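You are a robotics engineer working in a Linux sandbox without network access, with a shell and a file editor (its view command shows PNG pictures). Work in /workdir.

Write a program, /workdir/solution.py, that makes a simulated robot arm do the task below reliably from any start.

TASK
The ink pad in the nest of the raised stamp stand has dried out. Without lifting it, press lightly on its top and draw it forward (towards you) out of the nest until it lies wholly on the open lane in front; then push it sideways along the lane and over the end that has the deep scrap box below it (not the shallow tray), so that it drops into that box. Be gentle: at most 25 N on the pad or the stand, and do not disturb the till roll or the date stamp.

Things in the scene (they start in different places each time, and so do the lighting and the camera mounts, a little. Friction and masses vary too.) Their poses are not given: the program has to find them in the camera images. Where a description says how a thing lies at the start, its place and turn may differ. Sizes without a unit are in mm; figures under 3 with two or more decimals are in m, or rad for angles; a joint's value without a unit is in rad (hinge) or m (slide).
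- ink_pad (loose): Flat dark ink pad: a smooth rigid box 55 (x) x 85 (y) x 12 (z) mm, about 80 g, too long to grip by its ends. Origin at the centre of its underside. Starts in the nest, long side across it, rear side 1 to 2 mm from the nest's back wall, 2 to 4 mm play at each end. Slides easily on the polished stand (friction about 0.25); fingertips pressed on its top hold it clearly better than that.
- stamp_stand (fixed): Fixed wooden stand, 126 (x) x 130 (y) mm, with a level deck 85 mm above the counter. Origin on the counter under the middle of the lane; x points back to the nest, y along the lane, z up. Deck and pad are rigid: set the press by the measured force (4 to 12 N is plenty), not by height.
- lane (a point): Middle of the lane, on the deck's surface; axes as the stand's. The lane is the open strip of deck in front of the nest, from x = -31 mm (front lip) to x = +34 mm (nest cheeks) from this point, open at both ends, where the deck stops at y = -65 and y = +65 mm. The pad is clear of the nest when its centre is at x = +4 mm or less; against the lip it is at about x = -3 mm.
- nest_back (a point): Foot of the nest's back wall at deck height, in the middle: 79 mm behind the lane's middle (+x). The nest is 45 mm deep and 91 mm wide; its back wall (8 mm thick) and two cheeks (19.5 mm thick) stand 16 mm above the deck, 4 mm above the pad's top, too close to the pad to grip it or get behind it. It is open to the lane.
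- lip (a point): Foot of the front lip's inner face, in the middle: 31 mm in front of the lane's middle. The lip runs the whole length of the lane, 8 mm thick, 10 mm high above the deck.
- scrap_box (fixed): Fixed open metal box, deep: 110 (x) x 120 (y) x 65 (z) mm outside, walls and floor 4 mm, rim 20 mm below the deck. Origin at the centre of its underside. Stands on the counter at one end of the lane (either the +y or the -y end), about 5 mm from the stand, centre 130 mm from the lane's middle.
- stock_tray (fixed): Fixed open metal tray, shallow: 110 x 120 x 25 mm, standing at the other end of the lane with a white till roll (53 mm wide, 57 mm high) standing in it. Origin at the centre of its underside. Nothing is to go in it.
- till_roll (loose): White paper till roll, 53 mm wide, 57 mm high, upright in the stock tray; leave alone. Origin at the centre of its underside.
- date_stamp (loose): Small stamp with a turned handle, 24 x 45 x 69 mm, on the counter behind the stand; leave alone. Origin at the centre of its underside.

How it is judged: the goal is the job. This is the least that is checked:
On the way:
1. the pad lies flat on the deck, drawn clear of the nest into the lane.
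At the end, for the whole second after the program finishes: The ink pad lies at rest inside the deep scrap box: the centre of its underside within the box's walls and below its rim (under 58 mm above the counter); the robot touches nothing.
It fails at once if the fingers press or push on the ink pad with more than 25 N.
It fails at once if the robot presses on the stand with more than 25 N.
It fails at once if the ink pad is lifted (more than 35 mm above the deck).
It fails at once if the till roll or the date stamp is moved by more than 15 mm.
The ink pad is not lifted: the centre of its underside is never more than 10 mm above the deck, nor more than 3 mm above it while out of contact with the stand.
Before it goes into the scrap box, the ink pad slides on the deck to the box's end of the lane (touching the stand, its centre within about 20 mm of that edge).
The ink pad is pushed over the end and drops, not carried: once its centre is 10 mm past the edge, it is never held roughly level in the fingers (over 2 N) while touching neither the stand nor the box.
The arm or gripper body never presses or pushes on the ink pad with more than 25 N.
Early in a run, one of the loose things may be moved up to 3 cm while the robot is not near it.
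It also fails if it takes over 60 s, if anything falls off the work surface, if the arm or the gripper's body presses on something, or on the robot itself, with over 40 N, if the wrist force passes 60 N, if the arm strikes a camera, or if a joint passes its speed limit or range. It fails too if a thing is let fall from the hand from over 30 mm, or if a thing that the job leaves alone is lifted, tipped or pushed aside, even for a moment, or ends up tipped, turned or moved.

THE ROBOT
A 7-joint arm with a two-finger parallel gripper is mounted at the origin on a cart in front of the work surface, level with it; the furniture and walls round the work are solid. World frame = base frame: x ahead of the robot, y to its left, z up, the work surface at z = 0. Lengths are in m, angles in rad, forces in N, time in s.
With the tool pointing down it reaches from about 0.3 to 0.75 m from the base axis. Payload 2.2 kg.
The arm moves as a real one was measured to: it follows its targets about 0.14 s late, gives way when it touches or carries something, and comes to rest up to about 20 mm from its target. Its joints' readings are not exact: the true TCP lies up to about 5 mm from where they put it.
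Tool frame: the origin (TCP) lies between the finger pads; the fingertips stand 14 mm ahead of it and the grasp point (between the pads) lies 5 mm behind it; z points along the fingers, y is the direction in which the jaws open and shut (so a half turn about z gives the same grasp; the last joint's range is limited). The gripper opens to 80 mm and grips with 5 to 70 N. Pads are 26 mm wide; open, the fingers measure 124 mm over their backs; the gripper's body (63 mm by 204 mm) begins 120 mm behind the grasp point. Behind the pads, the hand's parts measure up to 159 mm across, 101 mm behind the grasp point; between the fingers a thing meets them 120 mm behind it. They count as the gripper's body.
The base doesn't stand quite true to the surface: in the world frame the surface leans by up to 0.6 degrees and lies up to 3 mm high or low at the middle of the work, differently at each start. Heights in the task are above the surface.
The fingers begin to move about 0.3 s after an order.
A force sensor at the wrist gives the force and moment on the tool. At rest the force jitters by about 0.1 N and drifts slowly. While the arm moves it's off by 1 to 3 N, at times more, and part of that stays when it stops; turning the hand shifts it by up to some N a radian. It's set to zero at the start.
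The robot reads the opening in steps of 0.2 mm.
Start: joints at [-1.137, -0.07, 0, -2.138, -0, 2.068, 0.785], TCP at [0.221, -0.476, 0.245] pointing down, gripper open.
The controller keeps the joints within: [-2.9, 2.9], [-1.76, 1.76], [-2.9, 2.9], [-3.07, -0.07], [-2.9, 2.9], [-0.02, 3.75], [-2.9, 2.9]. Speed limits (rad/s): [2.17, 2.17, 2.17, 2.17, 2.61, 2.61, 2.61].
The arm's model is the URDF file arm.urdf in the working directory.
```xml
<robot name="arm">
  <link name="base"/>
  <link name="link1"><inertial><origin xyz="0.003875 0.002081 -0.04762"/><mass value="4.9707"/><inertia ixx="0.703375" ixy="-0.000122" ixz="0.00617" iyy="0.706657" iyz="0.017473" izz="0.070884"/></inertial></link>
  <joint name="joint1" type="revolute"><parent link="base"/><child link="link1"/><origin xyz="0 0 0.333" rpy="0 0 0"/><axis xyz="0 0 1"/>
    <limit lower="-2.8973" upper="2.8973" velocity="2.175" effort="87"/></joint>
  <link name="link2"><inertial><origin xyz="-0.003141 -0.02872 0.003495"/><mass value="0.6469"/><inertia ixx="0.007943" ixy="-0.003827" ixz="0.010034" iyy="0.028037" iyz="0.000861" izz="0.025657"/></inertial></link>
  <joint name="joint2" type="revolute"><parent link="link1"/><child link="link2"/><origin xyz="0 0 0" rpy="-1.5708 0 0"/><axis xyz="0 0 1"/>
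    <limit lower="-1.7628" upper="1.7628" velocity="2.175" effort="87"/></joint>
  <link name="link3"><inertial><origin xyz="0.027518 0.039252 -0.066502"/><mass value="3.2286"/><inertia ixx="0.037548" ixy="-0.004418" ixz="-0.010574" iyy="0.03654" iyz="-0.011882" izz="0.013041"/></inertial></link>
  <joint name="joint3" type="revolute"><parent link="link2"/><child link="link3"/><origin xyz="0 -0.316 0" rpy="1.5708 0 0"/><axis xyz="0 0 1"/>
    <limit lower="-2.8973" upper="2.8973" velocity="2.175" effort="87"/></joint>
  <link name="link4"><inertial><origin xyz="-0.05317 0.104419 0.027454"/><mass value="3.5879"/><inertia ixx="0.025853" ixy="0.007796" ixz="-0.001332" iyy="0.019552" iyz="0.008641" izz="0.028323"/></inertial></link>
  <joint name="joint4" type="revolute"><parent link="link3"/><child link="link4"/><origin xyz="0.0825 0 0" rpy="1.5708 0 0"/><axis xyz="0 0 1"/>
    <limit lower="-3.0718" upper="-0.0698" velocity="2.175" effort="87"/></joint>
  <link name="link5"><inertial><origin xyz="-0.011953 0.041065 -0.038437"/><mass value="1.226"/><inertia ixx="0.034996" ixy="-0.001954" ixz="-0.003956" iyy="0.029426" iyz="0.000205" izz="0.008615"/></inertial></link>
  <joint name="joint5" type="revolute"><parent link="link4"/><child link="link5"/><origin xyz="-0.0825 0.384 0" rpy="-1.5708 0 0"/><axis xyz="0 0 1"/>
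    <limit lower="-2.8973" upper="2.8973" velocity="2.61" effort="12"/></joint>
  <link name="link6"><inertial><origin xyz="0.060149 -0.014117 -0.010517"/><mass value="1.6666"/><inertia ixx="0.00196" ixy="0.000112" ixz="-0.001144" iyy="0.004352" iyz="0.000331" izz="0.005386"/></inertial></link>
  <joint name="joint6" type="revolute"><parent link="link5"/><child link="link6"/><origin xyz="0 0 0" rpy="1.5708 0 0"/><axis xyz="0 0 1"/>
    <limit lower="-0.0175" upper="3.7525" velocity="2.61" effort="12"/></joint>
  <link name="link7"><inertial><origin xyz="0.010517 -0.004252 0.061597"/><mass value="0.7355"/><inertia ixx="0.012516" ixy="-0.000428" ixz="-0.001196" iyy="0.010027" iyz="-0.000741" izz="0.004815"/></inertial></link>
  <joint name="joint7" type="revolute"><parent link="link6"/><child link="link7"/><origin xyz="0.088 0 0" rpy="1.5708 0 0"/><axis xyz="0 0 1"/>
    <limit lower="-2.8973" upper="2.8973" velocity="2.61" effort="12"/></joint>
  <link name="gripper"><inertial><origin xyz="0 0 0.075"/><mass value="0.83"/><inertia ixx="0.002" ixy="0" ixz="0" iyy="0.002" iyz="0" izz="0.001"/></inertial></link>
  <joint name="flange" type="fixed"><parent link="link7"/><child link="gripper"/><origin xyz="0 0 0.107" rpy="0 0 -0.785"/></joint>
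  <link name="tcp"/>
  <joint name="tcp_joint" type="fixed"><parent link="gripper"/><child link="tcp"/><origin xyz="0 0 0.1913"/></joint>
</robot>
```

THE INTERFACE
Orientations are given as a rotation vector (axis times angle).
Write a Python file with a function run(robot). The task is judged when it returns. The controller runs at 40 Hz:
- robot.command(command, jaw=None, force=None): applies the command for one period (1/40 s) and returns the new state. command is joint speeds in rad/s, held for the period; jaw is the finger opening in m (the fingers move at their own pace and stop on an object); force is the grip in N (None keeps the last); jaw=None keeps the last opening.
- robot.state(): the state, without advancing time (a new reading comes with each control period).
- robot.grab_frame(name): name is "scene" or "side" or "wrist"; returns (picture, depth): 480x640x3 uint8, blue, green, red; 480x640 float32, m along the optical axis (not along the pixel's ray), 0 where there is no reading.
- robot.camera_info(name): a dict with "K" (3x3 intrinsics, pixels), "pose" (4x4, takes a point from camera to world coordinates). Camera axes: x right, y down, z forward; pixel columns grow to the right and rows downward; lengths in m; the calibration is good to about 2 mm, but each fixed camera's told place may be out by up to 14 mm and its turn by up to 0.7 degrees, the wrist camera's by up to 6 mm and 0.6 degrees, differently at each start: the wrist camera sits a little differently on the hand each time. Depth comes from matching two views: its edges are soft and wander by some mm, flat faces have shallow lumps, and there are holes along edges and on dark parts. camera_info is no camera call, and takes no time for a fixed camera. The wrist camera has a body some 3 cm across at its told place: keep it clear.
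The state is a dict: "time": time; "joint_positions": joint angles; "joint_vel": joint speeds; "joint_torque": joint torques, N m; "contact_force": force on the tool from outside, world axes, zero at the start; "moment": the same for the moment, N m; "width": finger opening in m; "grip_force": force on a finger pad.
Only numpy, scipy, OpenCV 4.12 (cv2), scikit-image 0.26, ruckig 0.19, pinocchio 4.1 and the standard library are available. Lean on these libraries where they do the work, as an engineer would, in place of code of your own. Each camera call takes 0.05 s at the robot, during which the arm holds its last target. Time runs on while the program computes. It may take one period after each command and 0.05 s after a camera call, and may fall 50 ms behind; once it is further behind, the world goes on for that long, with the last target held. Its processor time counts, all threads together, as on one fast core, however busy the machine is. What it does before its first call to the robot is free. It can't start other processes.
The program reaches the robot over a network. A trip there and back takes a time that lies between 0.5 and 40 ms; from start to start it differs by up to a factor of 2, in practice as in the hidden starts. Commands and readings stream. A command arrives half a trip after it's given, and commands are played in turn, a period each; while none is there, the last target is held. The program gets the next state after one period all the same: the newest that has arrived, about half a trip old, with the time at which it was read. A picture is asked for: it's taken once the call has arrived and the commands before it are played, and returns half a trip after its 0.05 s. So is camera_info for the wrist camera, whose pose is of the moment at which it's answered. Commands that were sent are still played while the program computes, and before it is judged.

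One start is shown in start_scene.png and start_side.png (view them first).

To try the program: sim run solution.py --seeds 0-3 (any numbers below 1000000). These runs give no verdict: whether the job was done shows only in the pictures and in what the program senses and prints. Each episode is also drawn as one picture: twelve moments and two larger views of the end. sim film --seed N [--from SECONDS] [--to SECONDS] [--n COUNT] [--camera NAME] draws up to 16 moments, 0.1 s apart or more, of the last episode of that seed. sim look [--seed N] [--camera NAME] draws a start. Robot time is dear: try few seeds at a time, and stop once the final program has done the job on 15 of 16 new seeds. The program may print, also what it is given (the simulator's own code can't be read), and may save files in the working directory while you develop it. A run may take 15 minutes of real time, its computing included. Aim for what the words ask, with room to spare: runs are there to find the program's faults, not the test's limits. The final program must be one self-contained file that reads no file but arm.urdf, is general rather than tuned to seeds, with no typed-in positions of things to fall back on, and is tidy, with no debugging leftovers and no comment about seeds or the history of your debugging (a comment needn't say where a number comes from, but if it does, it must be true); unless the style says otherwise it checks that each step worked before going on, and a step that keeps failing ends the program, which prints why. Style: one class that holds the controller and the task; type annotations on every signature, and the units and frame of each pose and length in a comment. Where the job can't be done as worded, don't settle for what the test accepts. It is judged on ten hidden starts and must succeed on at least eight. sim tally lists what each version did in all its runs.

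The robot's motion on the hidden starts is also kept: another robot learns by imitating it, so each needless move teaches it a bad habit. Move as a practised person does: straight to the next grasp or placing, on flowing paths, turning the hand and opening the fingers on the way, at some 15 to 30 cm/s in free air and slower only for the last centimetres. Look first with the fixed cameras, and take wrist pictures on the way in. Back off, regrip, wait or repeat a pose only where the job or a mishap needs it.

View /workdir/start_scene.png

View /workdir/start_side.png

```bash
cd /workdir; ls -la; sim --help; nproc; python3 --version
```

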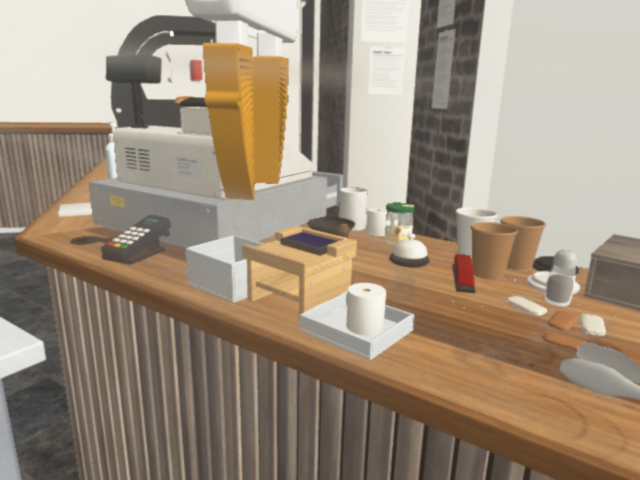

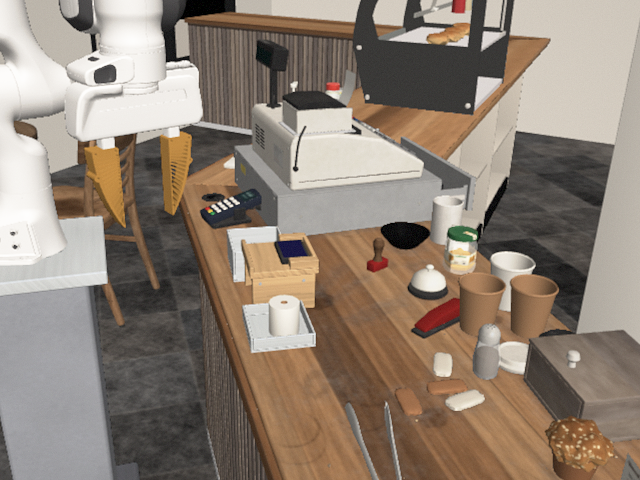

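```text
total 844
drwxr-xr-x  3 agent agent   4096 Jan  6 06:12 .
drwxr-xr-x 23 root  root    4096 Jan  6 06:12 ..
-rw-r--r--  1 agent agent   3568 Jan  1  1970 arm.urdf
drwxr-xr-x  2 agent agent   4096 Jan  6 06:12 pics
-rw-r--r--  1 agent agent 359780 Jan  1  1970 start_scene.png
-rw-r--r--  1 agent agent 487195 Jan  1  1970 start_side.png
usage: sim [-h] {run,look,film,tally} ...

positional arguments:
  {run,look,film,tally}

options:
  -h, --help            show this help message and exit
4
Python 3.13.15
```

```bash
cd /workdir; sim run --help; sim look --help; sim film --help; sim tally; ls pics; cat arm.urdf | head -5
mkdir -p dev data
cat > dev/grab.py <<'E'
import numpy as np, pickle, time, os
def run(robot):
    d={}
    for n in ("scene","side","wrist"):
        d[n]=(robot.grab_frame(n),robot.camera_info(n))
        print(n,d[n][1])
    d['state']=robot.state(); print(d['state'])
    pickle.dump(d,open('/workdir/data/g_%d.pkl'%time.time_ns(),'wb'))
E
sim run dev/grab.py --seeds 0-5; ls data pics
```

```text
usage: sim run [-h] [--seeds SEEDS] [--film] program

positional arguments:
  program

options:
  -h, --help     show this help message and exit
  --seeds SEEDS
  --film
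usage: sim look [-h] [--seed SEED] [--camera CAMERA]

options:
  -h, --help       show this help message and exit
  --seed SEED
  --camera CAMERA
usage: sim film [-h] [--seed SEED] [--from START] [--to STOP] [--n N]
                [--camera CAMERA]

options:
  -h, --help       show this help message and exit
  --seed SEED
  --from START
  --to STOP
  --n N
  --camera CAMERA
no runs yet
<robot name="arm">
  <link name="base"/>
  <link name="link1"><inertial><origin xyz="0.003875 0.002081 -0.04762"/><mass value="4.9707"/><inertia ixx="0.703375" ixy="-0.000122" ixz="0.00617" iyy="0.706657" iyz="0.017473" izz="0.070884"/></inertial></link>
  <joint name="joint1" type="revolute"><parent link="base"/><child link="link1"/><origin xyz="0 0 0.333" rpy="0 0 0"/><axis xyz="0 0 1"/>
    <limit lower="-2.8973" upper="2.8973" velocity="2.175" effort="87"/></joint>
seed 0: ran (1.45 s)
  peaks (forces smoothed over 0.04 s; joint_speed as a share of its limit): {'wrist_N': 0.03, 'joint_speed': 0.0}
  printed:
    scene {'K': array([[488.57763174,   0.        , 314.30150061],
           [  0.        , 488.57763174, 242.59015697],
           [  0.        ,   0.        ,   1.        ]]), 'pose': array([[ 0.53698046, -0.23824885,  0.80925241, -0.13889905],
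           [-0.84253528, -0.10340322,  0.52862281, -0.79693797],
           [-0.04226447, -0.96568383, -0.25625857,  0.29806104],
           [ 0.        ,  0.        ,  0.        ,  1.        ]])}
    side {'K': array([[689.62090416,   0.        , 319.10500264],
           [  0.        , 689.62090416, 244.09458815],
           [  0.        ,   0.        ,   1.        ]]), 'pose': array([[ 0.93734273, -0.16718035,  0.3056785 ,  0.1393904 ],
           [-0.34711665, -0.37261769,  0.8606196 , -1.47081734],
           [-0.02997747, -0.91280162, -0.40730156,  0.61318909],
           [ 0.        ,  0.        ,  0.        ,  1.        ]])}
    wrist {'K': array([[330.54155002,   0.        , 323.3593222 ],
           [  0.        , 330.54155002, 242.31979139],
           [  0.        ,   0.        ,   1.        ]]), 'pose': array([[-9.07234191e-01, -4.05470291e-01, -1.11892656e-01,
             2.37952235e-01],
           [-4.20625312e-01,  8.74978039e-01,  2.39766089e-01,
            -5.54936671e-01],
           [ 6.85590520e-04,  2.64588877e-01, -9.64361061e-01,
             4.16449472e-01],
           [ 0.00000000e+00,  0.00000000e+00,  0.00000000e+00,
             1.00000000e+00]])}
    {'time': 0.15, 'joint_positions': array([-1.13700056e+00, -6.87091044e-02,  1.49909530e-05, -2.13786764e+00,
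           -1.88324306e-07,  2.06782191e+00,  7.85000332e-01]), 'joint_vel': array([ 0.0006877 ,  0.00434382,  0.00227704, -0.0021968 ,  0.00150733,
            0.00033808,  0.00371044]), 'joint_torque': array([ -0.06649532, -27.89748664,  -0.12888676,  22.81583232,
             0.56470059,   2.45662027,  -0.07289144]), 'contact_force': array([-0.00845485,  0.10462679, -0.07869986]), 'moment': array([-0.00058793, -0.00405435,  0.00326949]), 'grip_force': 0.0, 'width': 0.080472}
seed 1: ran (1.46 s)
  peaks (forces smoothed over 0.04 s; joint_speed as a share of its limit): {'wrist_N': 0.04, 'joint_speed': 0.0}
  printed:
    scene {'K': array([[488.57763174,   0.        , 314.30150061],
           [  0.        , 488.57763174, 242.59015697],
           [  0.        ,   0.        ,   1.        ]]), 'pose': array([[ 0.54468985, -0.22920069,  0.80670937, -0.11687222],
           [-0.83857333, -0.13694715,  0.52729522, -0.77438917],
           [-0.01037987, -0.96369732, -0.26679531,  0.29848264],
           [ 0.        ,  0.        ,  0.        ,  1.        ]])}
    side {'K': array([[689.62090416,   0.        , 319.10500264],
           [  0.        , 689.62090416, 244.09458815],
           [  0.        ,   0.        ,   1.        ]]), 'pose': array([[ 0.94126316, -0.16794886,  0.29294511,  0.16241685],
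           [-0.33708898, -0.41630523,  0.84442938, -1.46287438],
           [-0.01986637, -0.89357884, -0.44846649,  0.64463838],
           [ 0.        ,  0.        ,  0.        ,  1.        ]])}
    wrist {'K': array([[330.54155002,   0.        , 323.3593222 ],
           [  0.        , 330.54155002, 242.31979139],
           [  0.        ,   0.        ,   1.        ]]), 'pose': array([[-9.07239979e-01, -4.05458455e-01, -1.11888612e-01,
             2.37939972e-01],
           [-4.20612829e-01,  8.74983505e-01,  2.39768044e-01,
            -5.54942117e-01],
           [ 6.84709478e-04,  2.64588941e-01, -9.64361044e-01,
             4.16454157e-01],
           [ 0.00000000e+00,  0.00000000e+00,  0.00000000e+00,
             1.00000000e+00]])}
    {'time': 0.1583, 'joint_positions': array([-1.13700068e+00, -6.87091283e-02, -7.73993811e-07, -2.13786997e+00,
           -5.16554136e-07,  2.06782298e+00,  7.85001932e-01]), 'joint_vel': array([ 0.00029976,  0.00083117,  0.00166773, -0.00381489, -0.00286631,
            0.0001763 , -0.00264864]), 'joint_torque': array([  0.22889643, -27.9710112 ,   0.16876086,  22.80275855,
             0.56338465,   2.44333019,  -0.06828942]), 'contact_force': array([ 0.0521134 ,  0.14927945, -0.08259751]), 'moment': array([-0.00289696, -0.00508554,  0.00237219]), 'grip_force': 0.0, 'width': 0.080472}
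seed 2: ran (1.46 s)
  peaks (forces smoothed over 0.04 s; joint_speed as a share of its limit): {'wrist_N': 0.07, 'joint_speed': 0.0}
  printed:
    scene {'K': array([[488.57763174,   0.        , 314.30150061],
           [  0.        , 488.57763174, 242.59015697],
           [  0.        ,   0.        ,   1.        ]]), 'pose': array([[ 0.54304055, -0.22436789,  0.80917613, -0.14670131],
           [-0.83967556, -0.13682529,  0.52556997, -0.79117852],
           [-0.00720527, -0.96485123, -0.26269791,  0.29350928],
           [ 0.        ,  0.        ,  0.        ,  1.        ]])}
    side {'K': array([[689.62090416,   0.        , 319.10500264],
           [  0.        , 689.62090416, 244.09458815],
           [  0.        ,   0.        ,   1.        ]]), 'pose': array([[ 0.94232187, -0.14560587,  0.30137755,  0.16326974],
           [-0.33440167, -0.37103803,  0.86631767, -1.46774072],
           [-0.01431841, -0.91713124, -0.39832809,  0.62828999],
           [ 0.        ,  0.        ,  0.        ,  1.        ]])}
    wrist {'K': array([[330.54155002,   0.        , 323.3593222 ],
           [  0.        , 330.54155002, 242.31979139],
           [  0.        ,   0.        ,   1.        ]]), 'pose': array([[-9.07230804e-01, -4.05477198e-01, -1.11895084e-01,
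             2.37945463e-01],
           [-4.20632616e-01,  8.74974798e-01,  2.39765105e-01,
            -5.54934998e-01],
           [ 6.86095541e-04,  2.64589011e-01, -9.64361024e-01,
             4.16460901e-01],
           [ 0.00000000e+00,  0.00000000e+00,  0.00000000e+00,
             1.00000000e+00]])}
    {'time': 0.1583, 'joint_positions': array([-1.13700217e+00, -6.87105147e-02,  2.33854077e-05, -2.13786803e+00,
           -2.31192720e-06,  2.06782277e+00,  7.85000760e-01]), 'joint_vel': array([ 0.0002118 , -0.00370648, -0.00367828, -0.00399399, -0.00192434,
            0.00035774,  0.00141837]), 'joint_torque': array([ -0.12332504, -27.88559553,  -0.19721273,  22.83376757,
             0.56404093,   2.43842573,  -0.08520023]), 'contact_force': array([-0.22352567,  0.17941814,  0.16188231]), 'moment': array([0.00135412, 0.00575273, 0.00482552]), 'grip_force': 0.0, 'width': 0.080472}
seed 3: ran (1.46 s)
  peaks (forces smoothed over 0.04 s; joint_speed as a share of its limit): {'wrist_N': 0.03, 'joint_speed': 0.0}
  printed:
    scene {'K': array([[488.57763174,   0.        , 314.30150061],
           [  0.        , 488.57763174, 242.59015697],
           [  0.        ,   0.        ,   1.        ]]), 'pose': array([[ 0.56994396, -0.18869469,  0.79972382, -0.13697395],
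           [-0.82106611, -0.16851001,  0.54539419, -0.7764994 ],
           [ 0.03184848, -0.96747025, -0.25097208,  0.29290102],
           [ 0.        ,  0.        ,  0.        ,  1.        ]])}
    side {'K': array([[689.62090416,   0.        , 319.10500264],
           [  0.        , 689.62090416, 244.09458815],
           [  0.        ,   0.        ,   1.        ]]), 'pose': array([[ 0.94187871, -0.10806706,  0.31809747,  0.13246685],
           [-0.33362395, -0.41217832,  0.84782315, -1.46404953],
           [ 0.03949113, -0.90467151, -0.42427575,  0.62579488],
           [ 0.        ,  0.        ,  0.        ,  1.        ]])}
    wrist {'K': array([[330.54155002,   0.        , 323.3593222 ],
           [  0.        , 330.54155002, 242.31979139],
           [  0.        ,   0.        ,   1.        ]]), 'pose': array([[-9.07222074e-01, -4.05494938e-01, -1.11901578e-01,
             2.37964971e-01],
           [-4.20651441e-01,  8.74966428e-01,  2.39762624e-01,
            -5.54929311e-01],
           [ 6.87594066e-04,  2.64589505e-01, -9.64360887e-01,
             4.16451200e-01],
           [ 0.00000000e+00,  0.00000000e+00,  0.00000000e+00,
             1.00000000e+00]])}
    {'time': 0.1583, 'joint_positions': array([-1.13699959e+00, -6.87064133e-02,  4.00780625e-05, -2.13786635e+00,
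           -1.10137285e-07,  2.06782283e+00,  7.85001422e-01]), 'joint_vel': array([ 0.00123709, -0.00039051,  0.00054726, -0.00153787,  0.00206505,
            0.00094245, -0.00131859]), 'joint_torque': array([ -0.28246757, -28.08634607,  -0.36706082,  22.78280758,
             0.55446148,   2.43861818,  -0.07403948]), 'contact_force': array([-0.09649943,  0.24503161,  0.08312305]), 'moment': array([ 0.00174619, -0.00046115,  0.00491477]), 'grip_force': 0.0, 'width': 0.080472}
seed 4: ran (1.45 s)
  peaks (forces smoothed over 0.04 s; joint_speed as a share of its limit): {'wrist_N': 0.07, 'joint_speed': 0.0}
  printed:
    scene {'K': array([[488.57763174,   0.        , 314.30150061],
           [  0.        , 488.57763174, 242.59015697],
           [  0.        ,   0.        ,   1.        ]]), 'pose': array([[ 0.53604517, -0.25653749,  0.80426618, -0.12699192],
           [-0.84418664, -0.16529064,  0.50992934, -0.76602987],
           [ 0.00212168, -0.95229592, -0.30516877,  0.329129  ],
           [ 0.        ,  0.        ,  0.        ,  1.        ]])}
    side {'K': array([[689.62090416,   0.        , 319.10500264],
           [  0.        , 689.62090416, 244.09458815],
           [  0.        ,   0.        ,   1.        ]]), 'pose': array([[ 0.94117913, -0.13521511,  0.30967518,  0.15048965],
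           [-0.33775014, -0.40445378,  0.84990705, -1.46355863],
           [ 0.01032902, -0.90450761, -0.42633237,  0.6496005 ],
           [ 0.        ,  0.        ,  0.        ,  1.        ]])}
    wrist {'K': array([[330.54155002,   0.        , 323.3593222 ],
           [  0.        , 330.54155002, 242.31979139],
           [  0.        ,   0.        ,   1.        ]]), 'pose': array([[-9.07239867e-01, -4.05458674e-01, -1.11888729e-01,
             2.37940816e-01],
           [-4.20613071e-01,  8.74983320e-01,  2.39768293e-01,
            -5.54944459e-01],
           [ 6.84637407e-04,  2.64589216e-01, -9.64360969e-01,
             4.16453893e-01],
           [ 0.00000000e+00,  0.00000000e+00,  0.00000000e+00,
             1.00000000e+00]])}
    {'time': 0.15, 'joint_positions': array([-1.13700025e+00, -6.87042354e-02,  4.35503144e-07, -2.13786916e+00,
           -4.37676853e-07,  2.06782495e+00,  7.84999606e-01]), 'joint_vel': array([-0.00262953,  0.00133791,  0.00037288,  0.00157848, -0.00133284,
           -0.00064038, -0.00357061]), 'joint_torque': array([  0.17739147, -28.0208773 ,   0.11823021,  22.78943886,
             0.55803737,   2.43330363,  -0.0721769 ]), 'contact_force': array([ 0.1490201 , -0.09640916,  0.14501728]), 'moment': array([ 0.00422759, -0.00311941, -0.00116139]), 'grip_force': 0.0, 'width': 0.080472}
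seed 5: ran (1.46 s)
  peaks (forces smoothed over 0.04 s; joint_speed as a share of its limit): {'wrist_N': 0.06, 'joint_speed': 0.0}
  printed:
    scene {'K': array([[488.57763174,   0.        , 314.30150061],
           [  0.        , 488.57763174, 242.59015697],
           [  0.        ,   0.        ,   1.        ]]), 'pose': array([[ 0.53418148, -0.20725213,  0.81957105, -0.13006924],
           [-0.84515371, -0.10900702,  0.52329023, -0.76471315],
           [-0.01911402, -0.97219547, -0.23338944,  0.29255594],
           [ 0.        ,  0.        ,  0.        ,  1.        ]])}
    side {'K': array([[689.62090416,   0.        , 319.10500264],
           [  0.        , 689.62090416, 244.09458815],
           [  0.        ,   0.        ,   1.        ]]), 'pose': array([[ 0.94924904, -0.14616436,  0.27849998,  0.16476519],
           [-0.31371577, -0.37649956,  0.87168257, -1.47874525],
           [-0.02255381, -0.91481367, -0.40324591,  0.61961585],
           [ 0.        ,  0.        ,  0.        ,  1.        ]])}
    wrist {'K': array([[330.54155002,   0.        , 323.3593222 ],
           [  0.        , 330.54155002, 242.31979139],
           [  0.        ,   0.        ,   1.        ]]), 'pose': array([[-9.07232386e-01, -4.05474145e-01, -1.11893322e-01,
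             2.37946111e-01],
           [-4.20629205e-01,  8.74976654e-01,  2.39764314e-01,
            -5.54934058e-01],
           [ 6.85814537e-04,  2.64587550e-01, -9.64361425e-01,
             4.16458215e-01],
           [ 0.00000000e+00,  0.00000000e+00,  0.00000000e+00,
             1.00000000e+00]])}
    {'time': 0.1583, 'joint_positions': array([-1.13699898e+00, -6.87117129e-02,  1.75482398e-05, -2.13786887e+00,
            5.98561753e-07,  2.06782292e+00,  7.84999272e-01]), 'joint_vel': array([-1.03871542e-03,  3.43515961e-04,  9.56852538e-04, -3.55291735e-05,
           -1.13390462e-03, -8.48248896e-04, -5.86703944e-04]), 'joint_torque': array([ -0.09870632, -27.84232367,  -0.17320931,  22.85212229,
             0.55899166,   2.4560084 ,  -0.0733231 ]), 'contact_force': array([-0.15790574,  0.14207521, -0.09379968]), 'moment': array([-0.00262472, -0.00573703,  0.00260761]), 'grip_force': 0.0, 'width': 0.080472}
6 run
data:
g_1799215962646308133.pkl
g_1799215962725398995.pkl
g_1799215962795111747.pkl
g_1799215962822182343.pkl
g_1799215966287663013.pkl
g_1799215966691387565.pkl

pics:
```

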